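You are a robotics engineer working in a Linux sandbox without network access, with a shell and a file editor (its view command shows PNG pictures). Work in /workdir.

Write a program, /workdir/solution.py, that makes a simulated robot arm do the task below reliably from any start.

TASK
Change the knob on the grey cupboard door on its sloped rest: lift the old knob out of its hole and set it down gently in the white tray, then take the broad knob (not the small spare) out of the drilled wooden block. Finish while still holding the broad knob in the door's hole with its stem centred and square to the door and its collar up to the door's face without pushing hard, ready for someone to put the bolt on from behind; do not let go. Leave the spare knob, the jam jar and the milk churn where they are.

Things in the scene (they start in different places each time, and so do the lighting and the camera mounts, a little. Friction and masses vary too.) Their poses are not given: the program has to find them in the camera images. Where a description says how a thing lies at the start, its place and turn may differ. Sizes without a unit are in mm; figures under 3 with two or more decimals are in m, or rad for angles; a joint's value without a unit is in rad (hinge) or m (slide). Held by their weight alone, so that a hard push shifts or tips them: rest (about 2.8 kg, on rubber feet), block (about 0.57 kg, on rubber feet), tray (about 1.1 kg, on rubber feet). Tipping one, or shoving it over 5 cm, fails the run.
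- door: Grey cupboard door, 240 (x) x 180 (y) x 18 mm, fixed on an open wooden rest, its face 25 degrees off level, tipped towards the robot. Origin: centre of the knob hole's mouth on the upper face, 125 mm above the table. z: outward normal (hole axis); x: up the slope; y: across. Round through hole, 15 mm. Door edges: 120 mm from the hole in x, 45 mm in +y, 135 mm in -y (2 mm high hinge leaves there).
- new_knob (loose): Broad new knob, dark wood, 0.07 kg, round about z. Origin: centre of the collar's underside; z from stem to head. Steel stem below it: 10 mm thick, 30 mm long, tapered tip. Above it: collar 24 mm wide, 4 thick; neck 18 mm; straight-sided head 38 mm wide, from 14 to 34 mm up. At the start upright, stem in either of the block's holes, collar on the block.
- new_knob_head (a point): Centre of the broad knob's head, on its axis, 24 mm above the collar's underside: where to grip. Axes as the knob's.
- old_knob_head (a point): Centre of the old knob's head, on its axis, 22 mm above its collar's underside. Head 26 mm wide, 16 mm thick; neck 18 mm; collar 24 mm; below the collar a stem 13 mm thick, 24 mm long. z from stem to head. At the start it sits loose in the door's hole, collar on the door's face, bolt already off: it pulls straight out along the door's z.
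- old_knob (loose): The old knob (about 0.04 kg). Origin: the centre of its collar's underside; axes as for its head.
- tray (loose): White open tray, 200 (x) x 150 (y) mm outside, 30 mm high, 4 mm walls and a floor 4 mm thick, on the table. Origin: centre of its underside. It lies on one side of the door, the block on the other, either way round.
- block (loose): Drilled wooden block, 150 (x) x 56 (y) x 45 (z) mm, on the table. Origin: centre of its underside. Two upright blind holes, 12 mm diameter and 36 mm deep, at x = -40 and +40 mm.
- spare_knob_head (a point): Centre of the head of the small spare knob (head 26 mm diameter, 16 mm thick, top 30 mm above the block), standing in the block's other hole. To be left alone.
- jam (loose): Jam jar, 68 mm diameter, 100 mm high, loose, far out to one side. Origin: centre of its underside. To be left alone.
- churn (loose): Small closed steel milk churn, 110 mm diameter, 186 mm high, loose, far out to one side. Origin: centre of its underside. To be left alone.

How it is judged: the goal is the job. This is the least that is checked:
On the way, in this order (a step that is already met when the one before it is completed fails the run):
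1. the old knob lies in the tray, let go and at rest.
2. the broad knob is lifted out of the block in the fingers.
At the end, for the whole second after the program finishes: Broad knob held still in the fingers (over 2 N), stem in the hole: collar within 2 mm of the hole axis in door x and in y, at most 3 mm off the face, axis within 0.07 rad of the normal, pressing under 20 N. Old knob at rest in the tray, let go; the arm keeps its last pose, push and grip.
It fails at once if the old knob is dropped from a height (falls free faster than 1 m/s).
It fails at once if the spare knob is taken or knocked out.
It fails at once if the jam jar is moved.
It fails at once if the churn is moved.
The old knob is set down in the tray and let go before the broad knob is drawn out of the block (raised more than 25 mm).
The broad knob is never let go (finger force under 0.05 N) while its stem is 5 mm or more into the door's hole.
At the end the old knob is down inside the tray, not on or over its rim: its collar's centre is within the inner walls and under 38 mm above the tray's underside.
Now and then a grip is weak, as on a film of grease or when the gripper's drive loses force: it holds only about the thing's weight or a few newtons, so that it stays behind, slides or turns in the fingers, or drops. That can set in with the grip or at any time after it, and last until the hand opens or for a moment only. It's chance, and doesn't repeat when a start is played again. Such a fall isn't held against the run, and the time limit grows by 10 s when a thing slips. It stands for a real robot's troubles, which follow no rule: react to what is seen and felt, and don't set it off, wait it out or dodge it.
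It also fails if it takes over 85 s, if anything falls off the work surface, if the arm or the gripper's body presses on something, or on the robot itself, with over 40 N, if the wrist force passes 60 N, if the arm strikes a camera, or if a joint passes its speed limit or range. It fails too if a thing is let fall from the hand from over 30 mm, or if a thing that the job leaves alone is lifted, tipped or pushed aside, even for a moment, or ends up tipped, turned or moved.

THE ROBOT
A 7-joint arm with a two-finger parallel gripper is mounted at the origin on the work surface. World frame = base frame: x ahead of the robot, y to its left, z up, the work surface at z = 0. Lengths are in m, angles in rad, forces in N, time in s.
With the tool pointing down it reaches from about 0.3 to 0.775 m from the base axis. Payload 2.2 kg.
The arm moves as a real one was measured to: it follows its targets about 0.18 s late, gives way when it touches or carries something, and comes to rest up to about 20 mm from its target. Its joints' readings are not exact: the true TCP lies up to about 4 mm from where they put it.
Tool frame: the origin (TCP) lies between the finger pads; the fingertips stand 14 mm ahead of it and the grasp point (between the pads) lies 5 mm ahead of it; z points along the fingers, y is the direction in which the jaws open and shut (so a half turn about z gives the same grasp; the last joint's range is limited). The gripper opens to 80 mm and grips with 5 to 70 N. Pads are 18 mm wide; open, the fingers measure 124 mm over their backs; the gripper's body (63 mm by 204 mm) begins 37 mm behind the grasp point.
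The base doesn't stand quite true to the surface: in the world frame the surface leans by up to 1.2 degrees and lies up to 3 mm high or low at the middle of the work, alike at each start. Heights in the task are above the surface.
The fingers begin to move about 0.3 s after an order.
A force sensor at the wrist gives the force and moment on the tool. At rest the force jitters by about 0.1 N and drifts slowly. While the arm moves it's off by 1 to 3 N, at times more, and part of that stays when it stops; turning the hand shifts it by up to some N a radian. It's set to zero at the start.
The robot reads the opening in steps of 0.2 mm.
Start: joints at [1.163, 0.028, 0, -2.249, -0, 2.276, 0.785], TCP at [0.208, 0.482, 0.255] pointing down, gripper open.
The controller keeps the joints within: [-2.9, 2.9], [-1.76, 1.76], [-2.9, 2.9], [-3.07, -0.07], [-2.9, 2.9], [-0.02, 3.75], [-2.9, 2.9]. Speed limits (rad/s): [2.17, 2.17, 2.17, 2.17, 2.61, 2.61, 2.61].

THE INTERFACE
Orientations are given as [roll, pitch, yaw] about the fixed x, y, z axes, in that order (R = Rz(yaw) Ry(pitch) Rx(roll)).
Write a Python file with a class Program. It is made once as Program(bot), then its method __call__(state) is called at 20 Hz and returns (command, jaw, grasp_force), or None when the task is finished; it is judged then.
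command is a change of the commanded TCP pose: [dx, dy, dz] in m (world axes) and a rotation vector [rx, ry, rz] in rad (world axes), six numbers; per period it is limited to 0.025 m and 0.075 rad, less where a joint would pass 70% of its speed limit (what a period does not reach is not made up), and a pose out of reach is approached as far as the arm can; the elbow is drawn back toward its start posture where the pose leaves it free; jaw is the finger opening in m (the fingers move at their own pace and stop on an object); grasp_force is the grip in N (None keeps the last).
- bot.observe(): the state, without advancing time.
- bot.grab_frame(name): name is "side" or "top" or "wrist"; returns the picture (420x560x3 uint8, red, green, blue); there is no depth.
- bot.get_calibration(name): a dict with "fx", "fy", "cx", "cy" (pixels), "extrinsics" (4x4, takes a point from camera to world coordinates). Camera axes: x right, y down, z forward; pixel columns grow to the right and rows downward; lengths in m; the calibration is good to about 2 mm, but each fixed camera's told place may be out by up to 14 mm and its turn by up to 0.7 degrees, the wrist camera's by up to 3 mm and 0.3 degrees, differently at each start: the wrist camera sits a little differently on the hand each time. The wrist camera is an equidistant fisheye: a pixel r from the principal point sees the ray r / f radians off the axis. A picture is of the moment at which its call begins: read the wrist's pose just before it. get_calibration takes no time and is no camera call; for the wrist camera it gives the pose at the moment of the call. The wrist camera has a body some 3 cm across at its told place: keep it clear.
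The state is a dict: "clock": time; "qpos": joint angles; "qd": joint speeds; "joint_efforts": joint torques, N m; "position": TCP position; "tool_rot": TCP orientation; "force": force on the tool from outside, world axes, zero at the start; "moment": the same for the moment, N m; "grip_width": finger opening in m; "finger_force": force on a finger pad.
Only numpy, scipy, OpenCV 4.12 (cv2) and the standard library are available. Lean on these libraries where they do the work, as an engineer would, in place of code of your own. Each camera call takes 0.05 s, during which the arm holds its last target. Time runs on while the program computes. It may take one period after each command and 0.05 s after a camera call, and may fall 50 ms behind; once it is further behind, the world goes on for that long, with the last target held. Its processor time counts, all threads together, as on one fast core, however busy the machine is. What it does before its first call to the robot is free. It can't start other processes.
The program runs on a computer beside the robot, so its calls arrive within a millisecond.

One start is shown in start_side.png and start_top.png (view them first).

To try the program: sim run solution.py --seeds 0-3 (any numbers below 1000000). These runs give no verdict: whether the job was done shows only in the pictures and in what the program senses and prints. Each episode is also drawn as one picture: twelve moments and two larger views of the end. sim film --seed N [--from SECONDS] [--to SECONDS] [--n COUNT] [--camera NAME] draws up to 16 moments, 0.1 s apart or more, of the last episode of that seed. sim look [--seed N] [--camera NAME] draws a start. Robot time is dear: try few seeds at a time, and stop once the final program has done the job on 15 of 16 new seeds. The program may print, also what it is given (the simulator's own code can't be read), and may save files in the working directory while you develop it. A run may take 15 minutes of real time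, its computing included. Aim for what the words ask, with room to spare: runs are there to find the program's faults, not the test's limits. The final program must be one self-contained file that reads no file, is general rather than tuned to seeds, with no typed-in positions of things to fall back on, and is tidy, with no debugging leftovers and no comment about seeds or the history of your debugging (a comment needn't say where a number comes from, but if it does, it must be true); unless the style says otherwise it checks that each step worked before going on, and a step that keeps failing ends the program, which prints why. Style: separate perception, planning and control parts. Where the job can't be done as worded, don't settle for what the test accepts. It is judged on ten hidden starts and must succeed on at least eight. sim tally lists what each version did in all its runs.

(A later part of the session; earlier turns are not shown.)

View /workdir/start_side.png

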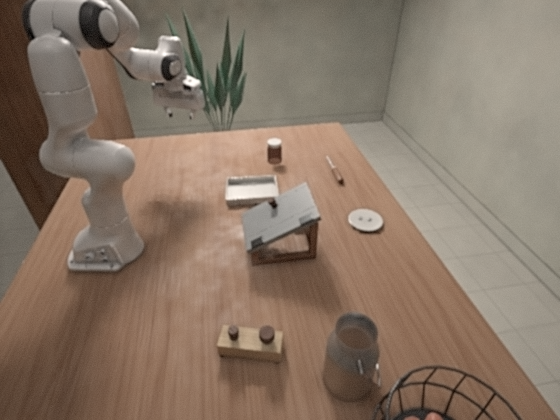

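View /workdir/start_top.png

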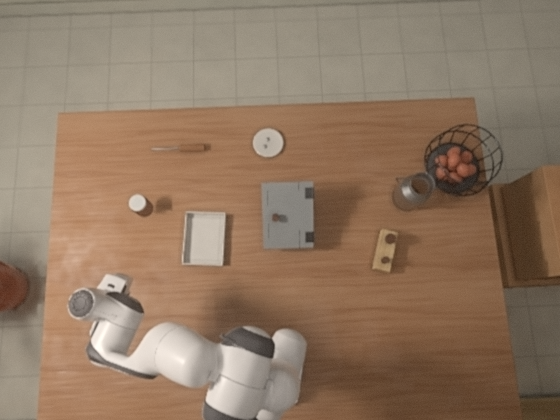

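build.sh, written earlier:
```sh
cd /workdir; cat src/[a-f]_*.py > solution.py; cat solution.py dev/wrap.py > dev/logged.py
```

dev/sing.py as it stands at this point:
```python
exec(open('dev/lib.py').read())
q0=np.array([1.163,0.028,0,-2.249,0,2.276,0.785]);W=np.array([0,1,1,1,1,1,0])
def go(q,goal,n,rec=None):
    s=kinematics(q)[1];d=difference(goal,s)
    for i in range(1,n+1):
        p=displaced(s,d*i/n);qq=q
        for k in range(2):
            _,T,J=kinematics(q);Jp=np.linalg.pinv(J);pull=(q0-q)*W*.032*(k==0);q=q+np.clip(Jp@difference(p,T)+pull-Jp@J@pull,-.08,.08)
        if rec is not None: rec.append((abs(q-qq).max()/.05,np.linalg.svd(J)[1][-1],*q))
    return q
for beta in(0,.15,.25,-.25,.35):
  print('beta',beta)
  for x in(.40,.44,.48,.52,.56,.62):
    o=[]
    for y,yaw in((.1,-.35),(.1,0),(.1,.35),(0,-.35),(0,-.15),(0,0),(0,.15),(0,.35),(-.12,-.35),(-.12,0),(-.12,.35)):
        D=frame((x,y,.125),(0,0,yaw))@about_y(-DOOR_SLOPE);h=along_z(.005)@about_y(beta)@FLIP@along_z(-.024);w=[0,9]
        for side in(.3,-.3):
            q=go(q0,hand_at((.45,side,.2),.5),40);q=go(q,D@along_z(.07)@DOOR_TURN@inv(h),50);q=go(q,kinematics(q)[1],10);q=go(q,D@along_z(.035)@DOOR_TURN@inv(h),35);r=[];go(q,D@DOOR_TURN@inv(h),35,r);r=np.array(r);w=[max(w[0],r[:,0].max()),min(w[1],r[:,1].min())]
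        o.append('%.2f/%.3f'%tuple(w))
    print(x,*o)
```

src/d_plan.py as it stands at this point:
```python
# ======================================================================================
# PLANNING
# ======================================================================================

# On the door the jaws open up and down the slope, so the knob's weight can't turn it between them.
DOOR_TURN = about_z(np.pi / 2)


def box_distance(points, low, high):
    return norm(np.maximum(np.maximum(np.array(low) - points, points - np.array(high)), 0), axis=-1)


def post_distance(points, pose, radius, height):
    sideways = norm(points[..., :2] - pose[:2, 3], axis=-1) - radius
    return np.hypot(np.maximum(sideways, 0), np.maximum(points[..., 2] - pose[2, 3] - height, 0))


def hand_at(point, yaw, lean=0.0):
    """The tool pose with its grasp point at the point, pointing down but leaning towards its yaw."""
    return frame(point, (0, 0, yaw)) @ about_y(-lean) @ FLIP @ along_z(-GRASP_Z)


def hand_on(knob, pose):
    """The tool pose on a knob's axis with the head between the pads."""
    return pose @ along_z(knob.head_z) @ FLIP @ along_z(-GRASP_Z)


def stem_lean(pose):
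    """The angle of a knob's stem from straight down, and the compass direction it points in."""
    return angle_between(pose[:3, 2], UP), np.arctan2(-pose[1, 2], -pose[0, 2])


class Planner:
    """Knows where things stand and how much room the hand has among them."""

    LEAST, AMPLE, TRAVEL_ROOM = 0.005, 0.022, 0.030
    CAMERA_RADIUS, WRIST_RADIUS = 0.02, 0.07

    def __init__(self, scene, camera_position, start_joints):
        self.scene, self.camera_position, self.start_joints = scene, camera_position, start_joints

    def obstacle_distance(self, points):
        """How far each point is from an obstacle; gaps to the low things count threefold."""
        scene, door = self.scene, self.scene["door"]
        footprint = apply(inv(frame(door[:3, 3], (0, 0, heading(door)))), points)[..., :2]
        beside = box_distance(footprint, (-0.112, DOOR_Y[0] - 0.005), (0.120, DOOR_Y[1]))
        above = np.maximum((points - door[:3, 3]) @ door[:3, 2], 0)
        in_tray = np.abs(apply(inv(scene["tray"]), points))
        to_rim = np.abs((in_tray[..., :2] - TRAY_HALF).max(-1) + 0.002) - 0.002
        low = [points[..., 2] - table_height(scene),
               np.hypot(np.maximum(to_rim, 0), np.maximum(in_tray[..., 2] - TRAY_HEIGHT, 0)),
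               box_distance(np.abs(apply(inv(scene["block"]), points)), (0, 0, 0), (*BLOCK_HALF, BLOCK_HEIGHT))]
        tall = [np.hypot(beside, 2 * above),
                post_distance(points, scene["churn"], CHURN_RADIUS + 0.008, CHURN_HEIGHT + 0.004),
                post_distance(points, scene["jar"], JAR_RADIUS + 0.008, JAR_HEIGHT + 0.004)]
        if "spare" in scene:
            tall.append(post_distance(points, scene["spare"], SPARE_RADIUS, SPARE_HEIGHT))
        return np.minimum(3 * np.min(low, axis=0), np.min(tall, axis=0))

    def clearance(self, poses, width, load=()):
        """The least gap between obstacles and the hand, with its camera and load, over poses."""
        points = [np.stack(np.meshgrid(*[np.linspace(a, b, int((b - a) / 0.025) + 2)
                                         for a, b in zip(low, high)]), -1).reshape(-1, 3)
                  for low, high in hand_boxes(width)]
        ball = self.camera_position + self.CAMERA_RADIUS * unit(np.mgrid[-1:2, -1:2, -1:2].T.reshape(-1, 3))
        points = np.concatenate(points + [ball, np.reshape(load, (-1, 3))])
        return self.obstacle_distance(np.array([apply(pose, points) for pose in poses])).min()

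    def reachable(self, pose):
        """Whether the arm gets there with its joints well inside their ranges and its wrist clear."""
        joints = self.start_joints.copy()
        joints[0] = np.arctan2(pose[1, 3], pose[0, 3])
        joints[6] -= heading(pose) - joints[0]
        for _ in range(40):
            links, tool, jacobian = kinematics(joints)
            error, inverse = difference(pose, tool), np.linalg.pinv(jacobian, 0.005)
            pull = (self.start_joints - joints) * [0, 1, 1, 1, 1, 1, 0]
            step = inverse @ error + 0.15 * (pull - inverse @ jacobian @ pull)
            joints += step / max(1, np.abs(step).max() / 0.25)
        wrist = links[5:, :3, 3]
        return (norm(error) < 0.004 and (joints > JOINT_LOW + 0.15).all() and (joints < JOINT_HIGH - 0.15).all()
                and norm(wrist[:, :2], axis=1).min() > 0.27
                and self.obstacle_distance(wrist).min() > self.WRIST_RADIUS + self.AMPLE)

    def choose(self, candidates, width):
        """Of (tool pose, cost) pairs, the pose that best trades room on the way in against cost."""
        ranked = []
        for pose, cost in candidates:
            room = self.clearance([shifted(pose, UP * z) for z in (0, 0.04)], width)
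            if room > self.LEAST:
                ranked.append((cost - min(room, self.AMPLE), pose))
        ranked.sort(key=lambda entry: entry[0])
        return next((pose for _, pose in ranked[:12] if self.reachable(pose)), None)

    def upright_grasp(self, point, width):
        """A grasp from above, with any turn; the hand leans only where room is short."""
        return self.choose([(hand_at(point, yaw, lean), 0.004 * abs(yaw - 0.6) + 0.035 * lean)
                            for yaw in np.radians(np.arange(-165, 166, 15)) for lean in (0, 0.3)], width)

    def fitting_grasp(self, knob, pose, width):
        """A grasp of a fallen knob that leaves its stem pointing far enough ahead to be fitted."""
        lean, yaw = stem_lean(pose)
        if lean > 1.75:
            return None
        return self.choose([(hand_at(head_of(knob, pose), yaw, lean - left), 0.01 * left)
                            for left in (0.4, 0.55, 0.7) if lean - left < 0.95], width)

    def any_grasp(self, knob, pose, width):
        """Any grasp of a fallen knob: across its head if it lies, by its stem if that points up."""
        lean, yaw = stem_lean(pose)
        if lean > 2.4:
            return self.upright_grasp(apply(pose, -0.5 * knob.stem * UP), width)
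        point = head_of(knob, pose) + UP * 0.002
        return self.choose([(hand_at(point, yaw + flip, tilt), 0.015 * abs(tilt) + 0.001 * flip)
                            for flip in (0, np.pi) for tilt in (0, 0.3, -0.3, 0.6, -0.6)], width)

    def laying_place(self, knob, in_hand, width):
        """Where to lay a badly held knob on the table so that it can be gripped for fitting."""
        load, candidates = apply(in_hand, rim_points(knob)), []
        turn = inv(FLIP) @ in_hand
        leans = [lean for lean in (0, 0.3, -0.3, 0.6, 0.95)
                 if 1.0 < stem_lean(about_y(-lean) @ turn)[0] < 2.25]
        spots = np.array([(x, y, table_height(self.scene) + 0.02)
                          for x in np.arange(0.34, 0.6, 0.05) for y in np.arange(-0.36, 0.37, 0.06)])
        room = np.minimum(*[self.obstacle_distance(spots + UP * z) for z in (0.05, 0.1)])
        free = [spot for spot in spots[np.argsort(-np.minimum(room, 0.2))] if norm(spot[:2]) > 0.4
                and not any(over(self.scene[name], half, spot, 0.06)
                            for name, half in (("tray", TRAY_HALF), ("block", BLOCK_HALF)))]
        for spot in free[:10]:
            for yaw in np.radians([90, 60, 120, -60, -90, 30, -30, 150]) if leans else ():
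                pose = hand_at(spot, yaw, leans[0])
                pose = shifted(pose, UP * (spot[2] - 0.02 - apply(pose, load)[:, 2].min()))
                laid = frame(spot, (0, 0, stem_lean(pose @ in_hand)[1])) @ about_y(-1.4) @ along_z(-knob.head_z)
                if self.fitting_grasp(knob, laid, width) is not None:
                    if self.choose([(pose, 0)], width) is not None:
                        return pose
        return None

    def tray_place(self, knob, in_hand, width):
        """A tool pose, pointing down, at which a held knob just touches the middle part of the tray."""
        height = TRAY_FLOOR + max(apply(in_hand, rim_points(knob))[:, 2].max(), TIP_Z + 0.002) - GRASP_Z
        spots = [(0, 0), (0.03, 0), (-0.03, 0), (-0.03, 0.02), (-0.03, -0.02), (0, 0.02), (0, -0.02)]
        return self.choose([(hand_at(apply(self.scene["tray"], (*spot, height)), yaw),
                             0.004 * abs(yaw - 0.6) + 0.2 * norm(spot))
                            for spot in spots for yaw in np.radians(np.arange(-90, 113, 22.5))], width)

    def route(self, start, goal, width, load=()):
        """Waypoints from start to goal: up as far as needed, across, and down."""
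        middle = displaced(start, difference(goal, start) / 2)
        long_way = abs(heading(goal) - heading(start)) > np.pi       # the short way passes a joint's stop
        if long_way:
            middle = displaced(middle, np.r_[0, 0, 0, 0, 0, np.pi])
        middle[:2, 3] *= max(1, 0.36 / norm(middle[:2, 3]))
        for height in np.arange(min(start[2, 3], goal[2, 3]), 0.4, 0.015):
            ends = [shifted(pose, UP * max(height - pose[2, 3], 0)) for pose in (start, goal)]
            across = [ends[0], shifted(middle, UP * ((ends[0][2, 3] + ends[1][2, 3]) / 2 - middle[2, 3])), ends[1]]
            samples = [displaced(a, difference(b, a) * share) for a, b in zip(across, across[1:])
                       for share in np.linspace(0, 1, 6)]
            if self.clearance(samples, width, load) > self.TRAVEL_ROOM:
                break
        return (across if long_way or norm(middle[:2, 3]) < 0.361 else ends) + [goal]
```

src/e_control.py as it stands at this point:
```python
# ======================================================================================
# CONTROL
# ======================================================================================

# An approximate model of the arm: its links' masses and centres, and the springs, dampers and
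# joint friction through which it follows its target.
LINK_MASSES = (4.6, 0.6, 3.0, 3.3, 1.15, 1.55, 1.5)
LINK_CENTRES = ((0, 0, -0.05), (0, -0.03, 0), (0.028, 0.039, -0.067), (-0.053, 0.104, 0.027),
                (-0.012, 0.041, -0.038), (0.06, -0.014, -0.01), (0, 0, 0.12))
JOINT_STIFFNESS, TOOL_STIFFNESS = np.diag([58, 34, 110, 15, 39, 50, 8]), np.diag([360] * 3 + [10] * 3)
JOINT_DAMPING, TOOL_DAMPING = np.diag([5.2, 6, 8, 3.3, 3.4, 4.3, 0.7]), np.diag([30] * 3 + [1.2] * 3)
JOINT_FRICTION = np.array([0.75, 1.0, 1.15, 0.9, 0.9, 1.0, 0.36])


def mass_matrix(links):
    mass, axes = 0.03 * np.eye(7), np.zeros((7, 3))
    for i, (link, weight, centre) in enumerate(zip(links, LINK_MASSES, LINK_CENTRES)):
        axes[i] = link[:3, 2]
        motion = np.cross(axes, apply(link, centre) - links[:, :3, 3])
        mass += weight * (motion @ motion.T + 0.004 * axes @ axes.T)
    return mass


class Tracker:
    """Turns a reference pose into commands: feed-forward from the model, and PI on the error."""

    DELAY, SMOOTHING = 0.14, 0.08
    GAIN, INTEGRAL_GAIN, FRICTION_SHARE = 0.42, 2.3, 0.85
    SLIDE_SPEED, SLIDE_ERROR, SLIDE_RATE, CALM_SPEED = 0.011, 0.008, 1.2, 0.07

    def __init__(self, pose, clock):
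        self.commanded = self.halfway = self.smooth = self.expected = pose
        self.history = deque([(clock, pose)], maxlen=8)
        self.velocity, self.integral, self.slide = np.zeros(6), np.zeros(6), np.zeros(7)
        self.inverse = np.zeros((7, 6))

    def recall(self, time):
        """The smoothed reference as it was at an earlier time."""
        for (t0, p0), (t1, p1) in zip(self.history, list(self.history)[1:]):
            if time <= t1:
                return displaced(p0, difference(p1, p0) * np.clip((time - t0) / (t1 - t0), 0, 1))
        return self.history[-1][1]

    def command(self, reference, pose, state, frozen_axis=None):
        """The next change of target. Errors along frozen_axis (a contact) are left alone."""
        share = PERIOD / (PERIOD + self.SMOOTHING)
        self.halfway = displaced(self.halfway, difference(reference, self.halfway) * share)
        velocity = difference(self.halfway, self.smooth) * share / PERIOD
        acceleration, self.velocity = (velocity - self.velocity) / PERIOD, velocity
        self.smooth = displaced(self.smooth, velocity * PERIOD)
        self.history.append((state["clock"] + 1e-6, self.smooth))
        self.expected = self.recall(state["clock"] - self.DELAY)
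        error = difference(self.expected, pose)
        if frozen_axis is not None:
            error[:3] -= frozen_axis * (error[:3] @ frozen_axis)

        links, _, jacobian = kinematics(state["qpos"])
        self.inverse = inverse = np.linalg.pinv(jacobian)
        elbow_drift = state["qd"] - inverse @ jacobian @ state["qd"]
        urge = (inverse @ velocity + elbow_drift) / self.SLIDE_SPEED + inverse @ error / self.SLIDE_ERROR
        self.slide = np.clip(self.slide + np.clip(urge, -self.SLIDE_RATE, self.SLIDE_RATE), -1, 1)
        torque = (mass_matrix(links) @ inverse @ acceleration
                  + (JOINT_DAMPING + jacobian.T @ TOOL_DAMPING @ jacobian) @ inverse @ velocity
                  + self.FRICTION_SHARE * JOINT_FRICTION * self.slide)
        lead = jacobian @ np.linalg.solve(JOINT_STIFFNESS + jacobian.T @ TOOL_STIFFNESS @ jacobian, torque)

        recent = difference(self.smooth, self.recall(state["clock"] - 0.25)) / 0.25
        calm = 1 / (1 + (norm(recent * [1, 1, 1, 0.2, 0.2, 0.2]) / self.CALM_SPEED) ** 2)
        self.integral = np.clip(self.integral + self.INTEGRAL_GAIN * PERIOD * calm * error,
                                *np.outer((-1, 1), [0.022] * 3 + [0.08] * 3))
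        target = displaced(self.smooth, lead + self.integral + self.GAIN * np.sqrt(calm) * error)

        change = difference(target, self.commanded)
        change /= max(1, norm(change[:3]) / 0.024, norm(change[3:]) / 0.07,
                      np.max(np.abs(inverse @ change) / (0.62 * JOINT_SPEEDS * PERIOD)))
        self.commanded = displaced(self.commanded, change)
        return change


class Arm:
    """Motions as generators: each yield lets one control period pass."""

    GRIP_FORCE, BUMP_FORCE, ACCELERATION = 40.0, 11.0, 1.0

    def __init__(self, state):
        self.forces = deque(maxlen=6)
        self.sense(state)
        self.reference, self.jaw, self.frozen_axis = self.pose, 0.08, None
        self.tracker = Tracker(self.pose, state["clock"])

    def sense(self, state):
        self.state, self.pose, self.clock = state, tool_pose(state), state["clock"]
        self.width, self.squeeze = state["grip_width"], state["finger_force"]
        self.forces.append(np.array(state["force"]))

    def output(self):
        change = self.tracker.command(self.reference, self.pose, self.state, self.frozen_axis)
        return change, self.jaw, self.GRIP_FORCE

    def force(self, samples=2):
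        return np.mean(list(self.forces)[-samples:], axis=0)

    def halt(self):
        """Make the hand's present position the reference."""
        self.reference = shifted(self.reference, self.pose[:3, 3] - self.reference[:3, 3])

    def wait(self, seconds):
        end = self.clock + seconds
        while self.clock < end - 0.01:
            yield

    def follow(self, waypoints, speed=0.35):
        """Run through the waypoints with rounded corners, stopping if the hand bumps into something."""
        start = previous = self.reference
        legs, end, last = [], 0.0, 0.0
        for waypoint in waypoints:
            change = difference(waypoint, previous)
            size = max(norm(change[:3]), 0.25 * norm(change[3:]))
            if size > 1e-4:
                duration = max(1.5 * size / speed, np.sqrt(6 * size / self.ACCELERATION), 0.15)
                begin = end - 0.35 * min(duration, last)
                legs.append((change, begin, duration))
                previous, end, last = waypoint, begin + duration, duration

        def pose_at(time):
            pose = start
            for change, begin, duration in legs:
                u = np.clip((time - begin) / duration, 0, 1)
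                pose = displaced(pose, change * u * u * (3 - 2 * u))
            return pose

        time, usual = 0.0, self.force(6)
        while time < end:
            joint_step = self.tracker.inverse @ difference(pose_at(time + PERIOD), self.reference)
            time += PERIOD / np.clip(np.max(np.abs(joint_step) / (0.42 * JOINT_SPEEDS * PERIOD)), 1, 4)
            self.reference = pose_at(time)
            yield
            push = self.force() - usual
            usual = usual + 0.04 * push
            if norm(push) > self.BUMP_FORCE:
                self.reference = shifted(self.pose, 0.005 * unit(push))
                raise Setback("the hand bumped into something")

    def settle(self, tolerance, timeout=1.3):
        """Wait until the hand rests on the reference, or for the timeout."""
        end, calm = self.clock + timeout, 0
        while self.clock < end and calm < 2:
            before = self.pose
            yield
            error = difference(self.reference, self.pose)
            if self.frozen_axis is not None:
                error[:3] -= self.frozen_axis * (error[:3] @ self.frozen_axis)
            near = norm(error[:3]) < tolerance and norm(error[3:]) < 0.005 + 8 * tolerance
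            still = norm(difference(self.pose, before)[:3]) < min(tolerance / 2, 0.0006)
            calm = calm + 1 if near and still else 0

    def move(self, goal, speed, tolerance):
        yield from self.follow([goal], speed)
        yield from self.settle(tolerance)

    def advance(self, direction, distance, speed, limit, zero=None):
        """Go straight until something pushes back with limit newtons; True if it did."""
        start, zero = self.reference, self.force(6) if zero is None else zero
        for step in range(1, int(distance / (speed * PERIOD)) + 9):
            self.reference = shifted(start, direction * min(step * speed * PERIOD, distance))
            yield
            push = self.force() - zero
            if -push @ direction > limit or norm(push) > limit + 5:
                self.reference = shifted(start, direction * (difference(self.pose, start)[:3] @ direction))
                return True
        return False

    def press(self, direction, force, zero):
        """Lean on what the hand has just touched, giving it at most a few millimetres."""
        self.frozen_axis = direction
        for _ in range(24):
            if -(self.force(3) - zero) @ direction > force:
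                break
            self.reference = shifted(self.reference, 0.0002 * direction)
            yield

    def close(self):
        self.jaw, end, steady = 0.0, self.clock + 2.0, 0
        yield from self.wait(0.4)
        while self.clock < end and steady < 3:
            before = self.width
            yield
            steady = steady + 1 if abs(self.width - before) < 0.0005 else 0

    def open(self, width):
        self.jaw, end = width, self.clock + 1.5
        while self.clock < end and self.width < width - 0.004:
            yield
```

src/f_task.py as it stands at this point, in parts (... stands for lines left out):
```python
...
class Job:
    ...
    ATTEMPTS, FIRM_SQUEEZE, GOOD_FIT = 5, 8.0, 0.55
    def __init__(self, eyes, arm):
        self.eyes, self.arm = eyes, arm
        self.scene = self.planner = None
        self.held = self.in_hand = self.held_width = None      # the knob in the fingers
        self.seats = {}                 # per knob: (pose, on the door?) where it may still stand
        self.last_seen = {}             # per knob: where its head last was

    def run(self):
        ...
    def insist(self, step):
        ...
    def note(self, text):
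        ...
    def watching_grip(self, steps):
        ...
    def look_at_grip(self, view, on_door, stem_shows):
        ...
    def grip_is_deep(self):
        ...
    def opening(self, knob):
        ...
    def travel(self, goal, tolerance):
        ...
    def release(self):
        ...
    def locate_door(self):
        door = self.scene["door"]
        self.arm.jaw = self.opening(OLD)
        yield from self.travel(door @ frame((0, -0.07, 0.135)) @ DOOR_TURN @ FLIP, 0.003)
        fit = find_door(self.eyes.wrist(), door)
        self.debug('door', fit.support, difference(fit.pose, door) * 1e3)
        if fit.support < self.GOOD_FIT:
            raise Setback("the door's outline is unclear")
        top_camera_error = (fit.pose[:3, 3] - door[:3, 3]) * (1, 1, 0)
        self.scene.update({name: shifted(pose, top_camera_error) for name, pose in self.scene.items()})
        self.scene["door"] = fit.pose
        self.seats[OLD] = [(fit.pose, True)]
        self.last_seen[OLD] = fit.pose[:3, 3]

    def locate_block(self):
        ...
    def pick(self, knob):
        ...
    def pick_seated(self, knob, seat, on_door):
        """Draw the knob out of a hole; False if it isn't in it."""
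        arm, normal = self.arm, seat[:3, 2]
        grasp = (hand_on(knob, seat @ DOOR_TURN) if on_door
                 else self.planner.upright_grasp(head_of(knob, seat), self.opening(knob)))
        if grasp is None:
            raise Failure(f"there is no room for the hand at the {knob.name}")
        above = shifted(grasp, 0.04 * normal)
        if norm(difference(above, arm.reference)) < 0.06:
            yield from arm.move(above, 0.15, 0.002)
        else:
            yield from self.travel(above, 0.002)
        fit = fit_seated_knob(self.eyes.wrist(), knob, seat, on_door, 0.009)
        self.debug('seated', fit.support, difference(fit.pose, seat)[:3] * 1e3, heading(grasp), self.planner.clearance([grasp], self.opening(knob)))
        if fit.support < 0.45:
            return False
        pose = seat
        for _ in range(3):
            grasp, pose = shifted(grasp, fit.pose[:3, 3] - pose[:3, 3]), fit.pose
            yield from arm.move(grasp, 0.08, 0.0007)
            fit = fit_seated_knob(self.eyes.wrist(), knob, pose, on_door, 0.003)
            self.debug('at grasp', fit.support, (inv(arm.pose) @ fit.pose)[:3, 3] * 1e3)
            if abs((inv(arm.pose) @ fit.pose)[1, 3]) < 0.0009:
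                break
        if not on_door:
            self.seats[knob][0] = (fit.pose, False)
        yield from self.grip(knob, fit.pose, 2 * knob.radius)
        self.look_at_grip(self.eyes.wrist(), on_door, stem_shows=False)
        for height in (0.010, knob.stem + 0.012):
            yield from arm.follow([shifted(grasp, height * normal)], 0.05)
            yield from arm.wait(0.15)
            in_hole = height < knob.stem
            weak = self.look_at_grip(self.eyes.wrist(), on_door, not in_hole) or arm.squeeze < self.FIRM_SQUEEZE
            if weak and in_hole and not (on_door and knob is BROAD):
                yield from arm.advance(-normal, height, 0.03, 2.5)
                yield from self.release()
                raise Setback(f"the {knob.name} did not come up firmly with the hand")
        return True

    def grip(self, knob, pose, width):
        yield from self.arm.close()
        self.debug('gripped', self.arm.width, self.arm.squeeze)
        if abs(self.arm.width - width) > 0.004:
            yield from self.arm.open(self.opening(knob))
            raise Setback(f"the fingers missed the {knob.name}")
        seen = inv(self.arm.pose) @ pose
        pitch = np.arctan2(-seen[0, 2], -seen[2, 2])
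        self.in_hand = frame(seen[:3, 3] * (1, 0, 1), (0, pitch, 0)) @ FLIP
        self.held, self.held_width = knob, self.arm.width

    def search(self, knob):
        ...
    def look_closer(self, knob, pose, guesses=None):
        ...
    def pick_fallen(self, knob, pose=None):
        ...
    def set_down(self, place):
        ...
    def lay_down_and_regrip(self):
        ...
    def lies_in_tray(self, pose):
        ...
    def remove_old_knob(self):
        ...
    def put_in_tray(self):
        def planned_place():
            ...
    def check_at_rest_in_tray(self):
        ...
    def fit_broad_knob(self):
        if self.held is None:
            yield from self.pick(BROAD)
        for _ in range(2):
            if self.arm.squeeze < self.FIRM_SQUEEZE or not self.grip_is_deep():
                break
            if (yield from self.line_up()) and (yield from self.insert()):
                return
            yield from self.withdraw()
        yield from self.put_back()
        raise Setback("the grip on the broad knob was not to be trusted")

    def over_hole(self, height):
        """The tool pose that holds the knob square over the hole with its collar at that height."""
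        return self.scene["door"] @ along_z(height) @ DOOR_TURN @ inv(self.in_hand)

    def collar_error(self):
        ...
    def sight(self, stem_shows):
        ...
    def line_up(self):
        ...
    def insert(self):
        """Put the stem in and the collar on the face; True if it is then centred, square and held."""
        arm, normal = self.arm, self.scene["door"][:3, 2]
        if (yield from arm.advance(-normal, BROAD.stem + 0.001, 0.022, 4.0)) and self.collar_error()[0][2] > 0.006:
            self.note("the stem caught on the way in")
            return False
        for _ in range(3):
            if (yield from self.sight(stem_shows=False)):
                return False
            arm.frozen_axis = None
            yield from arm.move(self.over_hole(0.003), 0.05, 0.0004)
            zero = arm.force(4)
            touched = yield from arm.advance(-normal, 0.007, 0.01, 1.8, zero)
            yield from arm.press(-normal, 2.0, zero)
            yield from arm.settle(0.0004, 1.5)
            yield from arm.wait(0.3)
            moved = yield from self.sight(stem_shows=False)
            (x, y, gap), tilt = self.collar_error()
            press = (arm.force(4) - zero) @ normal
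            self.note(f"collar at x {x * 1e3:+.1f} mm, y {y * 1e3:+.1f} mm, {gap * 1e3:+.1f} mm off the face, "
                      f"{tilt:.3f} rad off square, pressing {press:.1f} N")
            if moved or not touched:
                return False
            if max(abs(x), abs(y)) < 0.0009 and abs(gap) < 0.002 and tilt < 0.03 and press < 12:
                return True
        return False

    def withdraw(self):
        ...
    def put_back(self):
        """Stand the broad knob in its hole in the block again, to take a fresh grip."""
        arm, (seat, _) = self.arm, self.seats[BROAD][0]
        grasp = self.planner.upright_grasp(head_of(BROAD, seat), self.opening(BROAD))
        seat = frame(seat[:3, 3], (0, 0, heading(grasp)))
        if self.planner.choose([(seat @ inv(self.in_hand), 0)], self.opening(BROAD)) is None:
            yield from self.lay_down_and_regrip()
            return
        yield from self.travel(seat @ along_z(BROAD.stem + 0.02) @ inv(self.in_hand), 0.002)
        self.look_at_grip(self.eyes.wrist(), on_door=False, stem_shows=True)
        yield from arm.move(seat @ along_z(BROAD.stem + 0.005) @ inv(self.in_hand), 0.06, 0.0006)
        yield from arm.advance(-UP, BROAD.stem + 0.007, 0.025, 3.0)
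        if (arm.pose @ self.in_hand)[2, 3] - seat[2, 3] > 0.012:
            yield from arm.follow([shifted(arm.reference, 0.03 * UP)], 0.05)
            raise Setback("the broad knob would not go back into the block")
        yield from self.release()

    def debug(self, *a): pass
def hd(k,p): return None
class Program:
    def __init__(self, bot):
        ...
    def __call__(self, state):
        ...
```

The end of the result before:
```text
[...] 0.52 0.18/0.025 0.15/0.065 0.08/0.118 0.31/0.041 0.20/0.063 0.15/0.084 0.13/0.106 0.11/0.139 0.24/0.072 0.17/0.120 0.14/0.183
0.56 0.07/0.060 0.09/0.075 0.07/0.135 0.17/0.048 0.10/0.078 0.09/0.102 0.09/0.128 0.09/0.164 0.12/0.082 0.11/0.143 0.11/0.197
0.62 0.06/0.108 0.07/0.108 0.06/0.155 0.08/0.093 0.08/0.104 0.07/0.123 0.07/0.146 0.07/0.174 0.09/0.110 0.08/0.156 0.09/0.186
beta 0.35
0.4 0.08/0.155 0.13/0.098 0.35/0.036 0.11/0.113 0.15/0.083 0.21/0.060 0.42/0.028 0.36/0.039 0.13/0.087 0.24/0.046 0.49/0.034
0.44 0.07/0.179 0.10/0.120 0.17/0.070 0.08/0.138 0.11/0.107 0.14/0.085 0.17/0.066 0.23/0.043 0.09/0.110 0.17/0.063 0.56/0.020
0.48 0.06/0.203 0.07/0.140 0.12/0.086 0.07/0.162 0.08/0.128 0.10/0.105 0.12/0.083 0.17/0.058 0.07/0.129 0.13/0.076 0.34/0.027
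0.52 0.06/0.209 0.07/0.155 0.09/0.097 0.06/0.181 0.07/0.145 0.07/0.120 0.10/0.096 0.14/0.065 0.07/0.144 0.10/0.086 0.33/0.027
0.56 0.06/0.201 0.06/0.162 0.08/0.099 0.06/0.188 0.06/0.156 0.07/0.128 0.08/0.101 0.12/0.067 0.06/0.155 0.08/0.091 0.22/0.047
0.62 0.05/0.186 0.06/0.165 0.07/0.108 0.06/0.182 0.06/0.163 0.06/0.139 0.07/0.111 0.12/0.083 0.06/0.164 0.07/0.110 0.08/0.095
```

```bash
cd /workdir; sed -i 's/for beta in(0,.15,.25,-.25,.35):/for beta,tn in((.3,60),(.35,60),(.35,45),(.3,30)):/; s/print(.beta.,beta)/print(beta,tn);DOOR_TURN=about_z(np.radians(tn))/; s/(.40,.44,.48,.52,.56,.62)/(.38,.42,.46,.50,.66)/' dev/sing.py; OPENBLAS_NUM_THREADS=1 python3 dev/sing.py; python3 -c "
exec(open('dev/lib.py').read())
for i in range(10): s=load(i)['scene'];print([s[k][:3,3].round(3).tolist() for k in('door','tray','block')],round(heading(s['door']),2))"
```

```text
0.3 60
0.38 0.09/0.137 0.15/0.089 0.31/0.042 0.13/0.097 0.19/0.070 0.25/0.051 0.31/0.035 0.49/0.027 0.18/0.071 0.39/0.026 0.52/0.025
0.42 0.07/0.162 0.11/0.111 0.20/0.064 0.09/0.122 0.13/0.095 0.17/0.075 0.23/0.056 0.43/0.030 0.11/0.097 0.23/0.054 0.87/0.015
0.46 0.06/0.190 0.08/0.134 0.13/0.086 0.07/0.150 0.09/0.120 0.11/0.099 0.14/0.080 0.22/0.056 0.07/0.123 0.13/0.077 0.26/0.039
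0.5 0.06/0.210 0.07/0.157 0.09/0.105 0.06/0.177 0.07/0.145 0.07/0.122 0.09/0.101 0.12/0.076 0.07/0.149 0.08/0.098 0.09/0.067
0.66 0.05/0.175 0.06/0.179 0.06/0.177 0.05/0.180 0.06/0.180 0.06/0.178 0.06/0.176 0.06/0.174 0.05/0.178 0.06/0.176 0.05/0.183
0.35 60
0.38 0.07/0.154 0.12/0.105 0.23/0.058 0.11/0.114 0.15/0.086 0.20/0.067 0.27/0.047 0.41/0.031 0.14/0.087 0.31/0.041 0.68/0.020
0.42 0.07/0.181 0.09/0.128 0.16/0.080 0.08/0.140 0.10/0.112 0.13/0.091 0.18/0.071 0.29/0.045 0.09/0.114 0.17/0.069 0.50/0.026
0.46 0.06/0.210 0.07/0.153 0.11/0.102 0.07/0.170 0.07/0.138 0.09/0.116 0.11/0.096 0.17/0.070 0.07/0.142 0.11/0.091 0.22/0.050
0.5 0.06/0.216 0.06/0.177 0.07/0.121 0.06/0.197 0.07/0.164 0.07/0.140 0.08/0.117 0.10/0.090 0.07/0.168 0.07/0.113 0.11/0.070
0.66 0.05/0.172 0.06/0.178 0.06/0.176 0.05/0.178 0.06/0.180 0.06/0.179 0.06/0.176 0.06/0.173 0.05/0.177 0.06/0.175 0.05/0.175
0.35 45
0.38 0.07/0.157 0.10/0.115 0.17/0.075 0.09/0.122 0.12/0.099 0.15/0.082 0.18/0.067 0.20/0.052 0.11/0.100 0.19/0.062 0.21/0.044
0.42 0.07/0.185 0.08/0.139 0.12/0.095 0.08/0.149 0.09/0.123 0.11/0.104 0.14/0.087 0.19/0.066 0.08/0.128 0.13/0.086 0.21/0.056
0.46 0.06/0.215 0.07/0.166 0.08/0.120 0.07/0.180 0.07/0.152 0.07/0.132 0.09/0.113 0.11/0.091 0.07/0.159 0.08/0.114 0.11/0.083
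0.5 0.06/0.217 0.06/0.194 0.07/0.147 0.06/0.209 0.07/0.182 0.07/0.162 0.07/0.142 0.07/0.119 0.06/0.188 0.07/0.144 0.07/0.114
0.66 0.05/0.171 0.05/0.179 0.06/0.184 0.05/0.178 0.05/0.181 0.06/0.183 0.06/0.184 0.05/0.186 0.05/0.177 0.05/0.182 0.05/0.188
0.3 30
0.38 0.08/0.139 0.11/0.108 0.13/0.087 0.10/0.113 0.11/0.098 0.12/0.090 0.12/0.086 0.10/0.091 0.10/0.101 0.10/0.091 0.09/0.128
0.42 0.07/0.164 0.08/0.129 0.10/0.103 0.08/0.136 0.09/0.117 0.10/0.106 0.11/0.098 0.10/0.096 0.08/0.125 0.08/0.107 0.08/0.122
0.46 0.06/0.195 0.07/0.157 0.07/0.130 0.07/0.166 0.07/0.146 0.08/0.133 0.08/0.124 0.08/0.119 0.07/0.157 0.07/0.134 0.08/0.133
0.5 0.06/0.215 0.06/0.188 0.07/0.161 0.06/0.198 0.07/0.178 0.07/0.165 0.07/0.156 0.07/0.149 0.07/0.187 0.07/0.165 0.07/0.155
0.66 0.05/0.176 0.05/0.182 0.05/0.187 0.05/0.182 0.05/0.185 0.05/0.187 0.05/0.189 0.05/0.192 0.05/0.180 0.05/0.186 0.05/0.190
[[0.596, -0.009, 0.122], [0.446, 0.22, -0.004], [0.562, -0.268, -0.001]] 0.29
[[0.502, 0.055, 0.122], [0.389, 0.337, -0.004], [0.462, -0.261, 0.001]] 0.03
[[0.57, 0.049, 0.121], [0.456, 0.276, -0.005], [0.473, -0.366, 0.001]] -0.31
[[0.568, 0.076, 0.122], [0.492, 0.309, -0.005], [0.391, -0.404, 0.002]] -0.31
[[0.572, -0.058, 0.124], [0.447, -0.378, 0.002], [0.475, 0.243, -0.002]] -0.11
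[[0.564, -0.009, 0.123], [0.465, -0.273, 0.0], [0.355, 0.391, -0.003]] -0.17
[[0.601, -0.111, 0.124], [0.467, 0.264, -0.004], [0.516, -0.353, 0.001]] -0.27
[[0.679, -0.161, 0.124], [0.476, 0.187, -0.004], [0.557, -0.364, 0.001]] -0.12
[[0.596, -0.076, 0.124], [0.52, -0.375, 0.001], [0.521, 0.35, -0.004]] 0.12
[[0.446, 0.067, 0.125], [0.525, -0.176, -0.001], [0.437, 0.194, -0.002]] 0.08
```

```bash
cd /workdir; python3 - <<'E'
def sub(s,a,b,n=1):
    assert s.count(a)>=1,a
    return s.replace(a,b)
s=open('src/d_plan.py').read()
s=sub(s,'''# On the door the jaws open up and down the slope, so the knob's weight can't turn it between them.
DOOR_TURN = about_z(np.pi / 2)
''','''# Turns of the hand about the door's normal, best first. With the jaws opening up and down the slope
# the knob's weight can't turn it between them, and the camera sees three edges of the door.
DOOR_TURNS = np.radians([90, 60, 35])
SLANT = 0.3      # a slanted grip has the stem this far off the tool's axis, towards the camera
''')
a=s.index("def hand_on"); b=s.index("def stem_lean")
s=s[:a]+'''def held_as(knob, slant):
    """A knob's pose in the tool frame, with its head between the pads."""
    return along_z(GRASP_Z) @ about_y(slant) @ FLIP @ along_z(-knob.head_z)


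'''+s[b:]
a=s.index("    def reachable"); b=s.index("    def choose")
s=s[:a]+'''    def dexterity(self, pose):
        """How far from singular the arm is at the pose; 0 if it can't get there with room to spare."""
        joints = self.start_joints.copy()
        joints[0] = np.arctan2(pose[1, 3], pose[0, 3])
        joints[6] -= heading(pose) - joints[0]
        for _ in range(40):
            links, tool, jacobian = kinematics(joints)
            error, inverse = difference(pose, tool), np.linalg.pinv(jacobian, 0.005)
            pull = (self.start_joints - joints) * [0, 1, 1, 1, 1, 1, 0]
            step = inverse @ error + 0.15 * (pull - inverse @ jacobian @ pull)
            joints += step / max(1, np.abs(step).max() / 0.25)
        wrist = links[5:, :3, 3]
        reached = (norm(error) < 0.004 and np.minimum(joints - JOINT_LOW, JOINT_HIGH - joints).min() > 0.15
                   and norm(wrist[:, :2], axis=1).min() > 0.22
                   and self.obstacle_distance(wrist).min() > self.WRIST_RADIUS + self.AMPLE)
        return np.linalg.svd(jacobian)[1][-1] if reached else 0.0

    def door_hold(self, holds):
        """Of the ways to hold a knob, the first, with a turn, that keeps the arm nimble at the door."""
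        best = (-1.0, holds[0], about_z(DOOR_TURNS[0]))
        for in_hand in holds:
            for turn in DOOR_TURNS:
                poses = [self.scene["door"] @ frame((0, 0, z), (0, 0, turn)) @ inv(in_hand) for z in (0, 0.04)]
                dexterity = min(self.NIMBLE, *[self.dexterity(pose) for pose in poses])
                if dexterity > best[0]:
                    best = (dexterity, in_hand, about_z(turn))
                if dexterity == self.NIMBLE:
                    return best[1:]
        return best[1:]

'''+s[b:]
s=sub(s,"if self.reachable(pose)), None)","if self.dexterity(pose) > 0.02), None)")
s=sub(s,"    CAMERA_RADIUS, WRIST_RADIUS = 0.02, 0.07\n","    CAMERA_RADIUS, WRIST_RADIUS, NIMBLE = 0.02, 0.07, 0.06\n")
a=s.index("    def upright_grasp"); b=s.index("    def fitting_grasp")
s=s[:a]+'''    def upright_grasp(self, point, width, slant=0.0):
        """A grasp from above with any turn, and with the given slant unless room is short."""
        return self.choose([(hand_at(point, yaw, -other), 0.004 * abs(yaw - 0.6) + 0.035 * abs(other - slant))
                            for yaw in np.radians(np.arange(-165, 166, 15))
                            for other in (0, SLANT, -SLANT)], width)

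'''+s[b:]
a=s.index("    def tray_place"); b=s.index("    def route")
s=s[:a]+'''    def tray_place(self, knob, in_hand, width):
        """A tool pose at which a held knob, upright if it can be, just touches the middle of the tray."""
        slant = slant_of(in_hand)
        lean = -slant if abs(slant) < 0.5 else 0.0
        lowest = apply(hand_at((0, 0, 0), 0, lean) @ in_hand, rim_points(knob))[:, 2].min()
        height = TRAY_FLOOR + max(-lowest, TIP_Z - GRASP_Z + 0.003)
        spots = [(0, 0), (0.03, 0), (-0.03, 0), (-0.03, 0.02), (-0.03, -0.02), (0, 0.02), (0, -0.02)]
        return self.choose([(hand_at(apply(self.scene["tray"], (*spot, height)), yaw, lean),
                             0.004 * abs(yaw - 0.6) + 0.2 * norm(spot))
                            for spot in spots for yaw in np.radians(np.arange(-90, 136, 22.5))], width)

'''+s[b:]
s=sub(s,"def stem_lean",'''def slant_of(in_hand):
    return np.arctan2(-in_hand[0, 2], -in_hand[2, 2])


def stem_lean''')
open('src/d_plan.py','w').write(s)

s=open('src/e_control.py').read()
s=sub(s,"self.inverse = inverse = np.linalg.pinv(jacobian)","self.inverse = inverse = jacobian.T @ inv(jacobian @ jacobian.T + 0.02 ** 2 * np.eye(6))")
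a=s.index("    def press"); b=s.index("    def close")
s=s[:a]+'''    def press(self, direction, force, zero):
        """Lean with the force on what the hand has just touched, giving it a few millimetres at most."""
        self.frozen_axis, start, depth = direction, self.reference, 0.0
        for _ in range(24):
            shortfall = force + (self.force(3) - zero) @ direction
            depth = np.clip(depth + 0.00012 * np.clip(shortfall, -2, 2), -0.002, 0.005)
            self.reference = shifted(start, depth * direction)
            yield

'''+s[b:]
open('src/e_control.py','w').write(s)

s=open('src/f_task.py').read()
s=sub(s,"door @ frame((0, -0.07, 0.135)) @ DOOR_TURN @ FLIP","door @ frame((0.02, -0.07, 0.135), (0, 0.25, 0)) @ about_z(np.pi / 2) @ FLIP")
s=sub(s,'''        grasp = (hand_on(knob, seat @ DOOR_TURN) if on_door
                 else self.planner.upright_grasp(head_of(knob, seat), self.opening(knob)))
''','''        in_hand, turn = self.planner.door_hold([held_as(knob, 0.0), held_as(knob, SLANT)])
        if on_door:
            grasp = seat @ turn @ inv(in_hand)
        else:
            grasp = self.planner.upright_grasp(head_of(knob, seat), self.opening(knob), slant_of(in_hand))
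''')
s=sub(s,'''        pitch = np.arctan2(-seen[0, 2], -seen[2, 2])
        self.in_hand = frame(seen[:3, 3] * (1, 0, 1), (0, pitch, 0)) @ FLIP
''','''        self.in_hand = frame(seen[:3, 3] * (1, 0, 1), (0, slant_of(seen), 0)) @ FLIP
''')
s=sub(s,"along_z(height) @ DOOR_TURN @","along_z(height) @ self.door_turn @")
s=sub(s,'''            yield from self.pick(BROAD)
''','''            yield from self.pick(BROAD)
        _, self.door_turn = self.planner.door_hold([self.in_hand])
        self.debug('door turn', heading(self.door_turn), slant_of(self.in_hand))
''')
s=sub(s,"self.scene = self.planner = None","self.scene = self.planner = self.door_turn = None")
s=sub(s,"self.planner.upright_grasp(head_of(BROAD, seat), self.opening(BROAD))","self.planner.upright_grasp(head_of(BROAD, seat), self.opening(BROAD), slant_of(self.in_hand))")
s=sub(s,"arm.press(-normal, 2.0, zero)\n            yield from arm.settle(0.0004, 1.5)\n            yield from arm.wait(0.3)","arm.press(-normal, 2.5, zero)\n            yield from arm.settle(0.0005, 1.2)")
open('src/f_task.py','w').write(s)
E
sh build.sh; cat > dev/inject.sh <<'E'
# usage: inject.sh name knob(OLD|BROAD) delay duration
cd /workdir; cat dev/logged.py > dev/inj_$1.py; cat >> dev/inj_$1.py <<F

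_Q=Program
class Program(_Q):
    _t0=None
    def __call__(s,st):
        r=super().__call__(st)
        if r is None: return r
        if s._t0 is None and s.job.held is $2: s._t0=st['clock']+$3
        if s._t0 is not None and s._t0<=st['clock']<s._t0+$4: return r[0],2*$2.radius+0.003,r[2]
        return r
F
E
sim run dev/logged_h.py --seeds 34,11;sh dev/inject.sh a OLD 2.3 0.5; sh dev/inject.sh b BROAD 2.6 0.5;  sim run dev/inj_a.py --seeds 13;  sim run dev/inj_b.py --seeds 14
```

```text
seed 34: ran (44.32 s, 0.57 s of it while the program computed)
  peaks (forces smoothed over 0.04 s; joint_speed as a share of its limit): {'wrist_N': 3.97, 'joint_speed': 0.7}
  printed:
    /workdir/data/run_081617_19670.pkl
       3.2 door 0.897 [  6.4    6.38  -2.46 -14.55  -0.52 -28.38]
       4.8 seated 1.0 [-2.95  2.17 -1.49] 1.517 0.02
       6.4 at grasp 0.984 [ 5.98 -0.72 26.17]
       7.2 gripped 0.025 39.996
       7.2 grip [ -0.3   0.1  -0.7  -0.3 299.7] 1.0
       7.7 grip [ -0.    0.1  -1.   -0.4 299.8] 1.0
       8.7 grip [  0.2   0.1  -1.5  -0.6 307.1] 0.982
       12.3 tray 0.649 [ -8.56   2.63  -1.06  -2.1    0.95 -80.79]
       12.3 grip [ -0.5   0.3  -0.5  -1.4 289.3] 0.77
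       15.4 touch True -1.376
       17.2 in tray [ 0.52 -0.18  0.02]
       17.5 in tray [ 0.52 -0.18  0.02]
       20.3 block 1.0 [-1.54 -0.75 -2.18 -0.04 -0.07 51.79]
       23.2 seated 0.833 [-1.55  5.29 -0.03] 2.356 0.021
       24.9 at grasp 0.637 [ 8.39 -0.56 27.81]
       25.7 gripped 0.037 39.999
       25.7 grip [  1.1   0.1   0.7   1.  302.6] 0.835
       26.2 grip [  1.5  -0.2   0.4   1.6 302. ] 0.824
       27.4 grip [  1.2   0.    0.8   0.8 285.9] 0.634
       27.4 door turn 1.571 0.286
       29.7 grip [  1.1  -0.1   0.7   1.3 281.3] 0.984
       29.7 door 0.923 [-0.24  4.39  1.25]
       30.6 grip [  1.2  -0.    0.6   1.6 283.5] 0.959
       30.6 door 0.829 [-0.91  0.3   0.02]
       33.1 grip [  1.   -0.1   0.9   1.6 283.1] 0.989
       33.1 door 0.743 [-1.16 -0.28 -0.09]
       36.1 grip [  0.8  -0.    1.1   1.7 282.5] 1.0
       36.1 door 0.763 [-0.23 -0.17 -0.21]
    36.1 s: collar at x +0.6 mm, y +0.2 mm, +0.3 mm off the face, 0.002 rad off square, pressing 2.0 N
       36.1 mount [ 83.63  -0.23 -77.89] [ 82.69  -2.15 -77.93]
       43.0 HAPTIC [ 2.36 -2.96  2.22 -3.51] true axis at [-0.3  -0.64]
    43.0 s: the broad knob is held in the door, ready for its bolt
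seed 11: ran (55.53 s, 0.42 s of it while the program computed)
  peaks (forces smoothed over 0.04 s; joint_speed as a share of its limit): {'wrist_N': 7.0, 'joint_speed': 0.62}
  printed:
    /workdir/data/run_081617_59993.pkl
       3.3 door 0.938 [ 20.66  -5.12  -0.94 -17.01   3.55 -43.35]
       4.7 seated 1.0 [-2.4   3.78 -1.75] 1.082 0.02
       6.3 at grasp 0.959 [ 6.18 -0.93 26.19]
       7.5 at grasp 0.967 [ 6.26 -0.13 25.37]
       8.3 gripped 0.025 39.994
       8.3 grip [  0.4  -0.   -1.1  -0.3 299.1] 1.0
       8.9 grip [  0.7  -0.   -1.3  -0.4 299.5] 1.0
       9.9 grip [  0.6  -0.   -1.4  -0.7 308.3] 0.91
       12.5 tray 0.892 [ -3.22  -3.69   1.58  -2.59  -0.26 -19.4 ]
       12.5 grip [  1.   -0.   -1.4  -1.2 294. ] 0.791
       15.5 touch True -1.169
       17.1 in tray [ 0.52 -0.39  0.03]
       17.4 in tray [ 0.52 -0.39  0.03]
       17.7 in tray [ 0.52 -0.39  0.03]
       21.6 block 1.0 [ 4.11  3.31 -2.69 -0.07 -0.18 60.41]
       23.1 seated 0.883 [-1.76  1.14 -0.25] 0.262 0.026
       24.7 at grasp 0.816 [ 7.34 -1.66 28.23]
       25.2 at grasp 0.787 [ 6.74 -0.36 28.05]
       26.0 gripped 0.037 39.886
       26.0 grip [ -0.2   0.2  -0.2  -1.4 299.7] 0.833
       26.5 grip [  1.8  -0.    3.7  -1.8 285.5] 0.92
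    27.8 s: the broad knob did not come up firmly with the hand; trying again
       29.0 seated 0.9 [ 0.64 -0.9  -0.17] 0.262 0.027
       30.6 at grasp 0.794 [ 7.59 -1.46 27.6 ]
       31.1 at grasp 0.815 [ 6.71  0.15 28.04]
       31.9 gripped 0.037 39.9
       31.9 grip [ -0.7   0.2  -0.1  -1.2 299.4] 0.833
       32.4 grip [  1.7   0.    4.8  -1.5 295.6] 0.876
    33.7 s: the broad knob did not come up firmly with the hand; trying again
       34.9 seated 0.866 [ 0.12 -1.42 -0.16] 0.262 0.027
       36.5 at grasp 0.809 [ 7.61 -1.61 27.81]
       37.6 at grasp 0.801 [ 6.48 -0.37 27.95]
       38.4 gripped 0.037 39.909
       38.4 grip [ -0.4   0.2  -0.2  -1.1 299.9] 0.833
       38.9 grip [ -0.4   0.2  -0.2  -1.9 299.8] 0.773
       40.1 grip [ -0.3   0.4   0.   -6.4 279.7] 0.806
       40.1 door turn 1.571 0.28
       42.4 grip [ -0.5   0.2   0.2  -9.7 273. ] 0.864
       42.4 door 0.873 [0.21 4.35 1.03]
       43.3 grip [ -0.5   0.1   0.1 -10.5 273.7] 0.863
       43.3 door 0.886 [-1.15  0.51  0.29]
       45.8 grip [ -0.5  -0.    0.3 -11.  273.8] 0.955
       45.8 door 0.735 [-0.79  0.03 -0.1 ]
       48.2 grip [ -0.7  -0.    0.5 -11.8 273.5] 0.977
       48.2 door 0.835 [-0.2   0.11  0.17]
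    48.2 s: collar at x +0.2 mm, y -0.3 mm, -0.1 mm off the face, 0.002 rad off square, pressing 2.0 N
       48.2 mount [ 84.26  -2.4  -79.05] [ 82.69  -2.15 -77.94]
       54.2 HAPTIC [ 0.41 -0.52  1.18 -0.75] true axis at [-0.06  0.22]
    54.2 s: the broad knob is held in the door, ready for its bolt
seed 11 drawn, picture: /workdir/pics/film_14_11.png
seed 34 drawn, picture: /workdir/pics/film_14_34.png
2 run
seed 13: ran (29.03 s, 2.33 s of it while the program computed)
  peaks (forces smoothed over 0.04 s; joint_speed as a share of its limit): {'wrist_N': 1.49, 'joint_speed': 0.35}
  printed:
    /workdir/data/run_081733_91000.pkl
       3.4 door 1.0 [ -2.18 -13.75  -3.79 -13.92  -0.92 -91.13]
       5.0 seated 0.876 [-2.56  3.69 -1.82] 1.375 0.026
       6.5 at grasp 0.953 [ 0.01 -0.4  27.02]
       7.3 gripped 0.025 39.996
       7.3 grip [ 0.2 -0.3 -1.1  0.4 -0.4] 1.0
       7.9 grip [ 0.5 -0.4 -1.3  0.6 -0.1] 1.0
       8.9 grip [ 0.  -0.3 -1.   1.5 13. ] 0.923
    10.6 s: the old knob slipped out of the fingers; trying again
       12.6 search 0.73 (array([0.69, 0.24, 0.01]), (np.float64(1.5361613304927604), np.float64(-0.04464396375818445)))
       15.1 closer 0.354 [0.67 0.25 0.01] (np.float64(1.360083573890377), np.float64(-0.21374316853775766))
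    15.1 s: the fallen old knob is not where it seemed; trying again
       16.9 search 0.778 (array([0.69, 0.24, 0.01]), (np.float64(1.536737033305132), np.float64(-0.03881296475268818)))
       19.0 closer 0.331 [0.67 0.25 0.01] (np.float64(1.3633490200416472), np.float64(-0.21975417714768872))
    19.0 s: the fallen old knob is not where it seemed; trying again
       20.9 search 0.812 (array([0.69, 0.24, 0.01]), (np.float64(1.368207079390271), np.float64(-0.1250422698430314)))
       22.9 closer 0.357 [0.67 0.25 0.01] (np.float64(1.589641733004581), np.float64(-0.23227422746278265))
    22.9 s: the fallen old knob is not where it seemed; trying again
       24.8 search 0.848 (array([0.74, 0.04, 0.02]), (np.float64(0.05346952990655404), np.float64(1.7021506331758423)))
       27.5 closer 0.115 [0.73 0.03 0.01] (np.float64(1.568895331571487), np.float64(-0.3246303411502129))
    27.5 s: the fallen old knob is not where it seemed; trying again
    27.5 s: stopped, because remove old knob keeps failing: the fallen old knob is not where it seemed
seed 13 drawn, picture: /workdir/pics/film_15_13.png
1 run
seed 14: ran (58.83 s, 5.72 s of it while the program computed)
  peaks (forces smoothed over 0.04 s; joint_speed as a share of its limit): {'wrist_N': 3.07, 'joint_speed': 0.72}
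  printed:
    /workdir/data/run_081808_74393.pkl
       3.4 door 1.0 [  7.73 -18.04  -3.24 -10.07   4.84 -90.46]
       4.8 seated 0.931 [-0.58  3.95 -0.52] 1.795 0.026
       6.8 at grasp 0.963 [-0.14 -0.2  27.08]
       7.6 gripped 0.025 40.0
       7.6 grip [ 0.7 -0.2 -0.6  0.2  0.4] 1.0
       8.1 grip [ 1.1 -0.2 -0.9  0.2  0.7] 1.0
       9.1 grip [ 0.6 -0.2 -0.5  0.4 17. ] 0.904
       11.3 tray 0.945 [-10.4    0.35   0.39  -1.55   0.17  23.16]
       11.3 grip [ 1.3 -0.2 -1.2  0.9  6.6] 0.934
       14.1 touch True -0.069
       15.7 in tray [ 0.45 -0.27  0.03]
       16.0 in tray [ 0.45 -0.27  0.03]
       16.3 in tray [ 0.45 -0.27  0.03]
       16.6 in tray [ 0.45 -0.27  0.03]
       16.9 in tray [ 0.45 -0.27  0.03]
       17.2 in tray [ 0.45 -0.27  0.03]
       17.5 in tray [ 0.45 -0.27  0.03]
       20.8 block 1.0 [  8.84   3.82  -3.95   0.03  -0.23 -60.19]
       22.5 seated 0.864 [-3.29  3.95 -0.67] 0.524 0.042
       24.0 at grasp 0.744 [-0.07 -0.88 29.2 ]
       24.8 gripped 0.037 39.964
       24.8 grip [-0.2  0.1 -0.5 -0.1 -1.1] 0.878
       25.3 grip [-0.1  0.1 -0.6 -0.4 -1.4] 0.877
       26.5 grip [-0.1  0.1 -0.5 -0.6 -9. ] 0.784
       26.5 door turn 1.571 -0.009
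    28.4 s: the broad knob slipped out of the fingers; trying again
       32.0 search 0.633 (array([0.54, 0.08, 0.13]), (np.float64(1.4984283046959985), np.float64(-0.7652756889274477)))
       34.2 closer 0.136 [0.5  0.1  0.02] (np.float64(1.5646975896204969), np.float64(1.8093367728667638))
    34.2 s: the fallen broad knob is not where it seemed; trying again
       35.8 search 0.595 (array([0.44, 0.38, 0.07]), (np.float64(0.01938240024957299), np.float64(-1.0376025582117627)))
       38.5 closer 0.142 [0.42 0.37 0.06] (np.float64(1.5967154867989934), np.float64(-0.15518796531157278))
    38.5 s: the fallen broad knob is not where it seemed; trying again
       41.0 search 0.697 (array([0.44, 0.38, 0.07]), (np.float64(0.02014496978422701), np.float64(0.8451913586462207)))
       43.8 closer 0.118 [0.42 0.36 0.06] (np.float64(1.5484883959348403), np.float64(1.673761182450761))
    43.8 s: the fallen broad knob is not where it seemed; trying again
       46.3 search 0.541 (array([0.44, 0.42, 0.03]), (np.float64(0.019165133586578353), np.float64(-0.617661084927782)))
       48.7 search 0.459 (array([0.44, 0.63, 0.01]), (np.float64(1.2888712024156947), np.float64(2.096149580635501)))
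       50.9 search 0.46 (array([ 0.43, -0.29,  0.02]), (np.float64(1.5264253435112025), np.float64(1.1017471942697683)))
       54.4 search 0.478 (array([0.72, 0.05, 0.01]), (np.float64(1.2067668921267964), np.float64(2.0789252004501684)))
       56.7 search 0.414 (array([0.68, 0.07, 0.01]), (np.float64(1.2901907492895508), np.float64(1.19453996958919)))
    56.7 s: the fallen broad knob is nowhere to be seen; trying again
    56.7 s: stopped, because fit broad knob keeps failing: the fallen broad knob is nowhere to be seen
seed 14 drawn, picture: /workdir/pics/film_16_14.png
1 run
```

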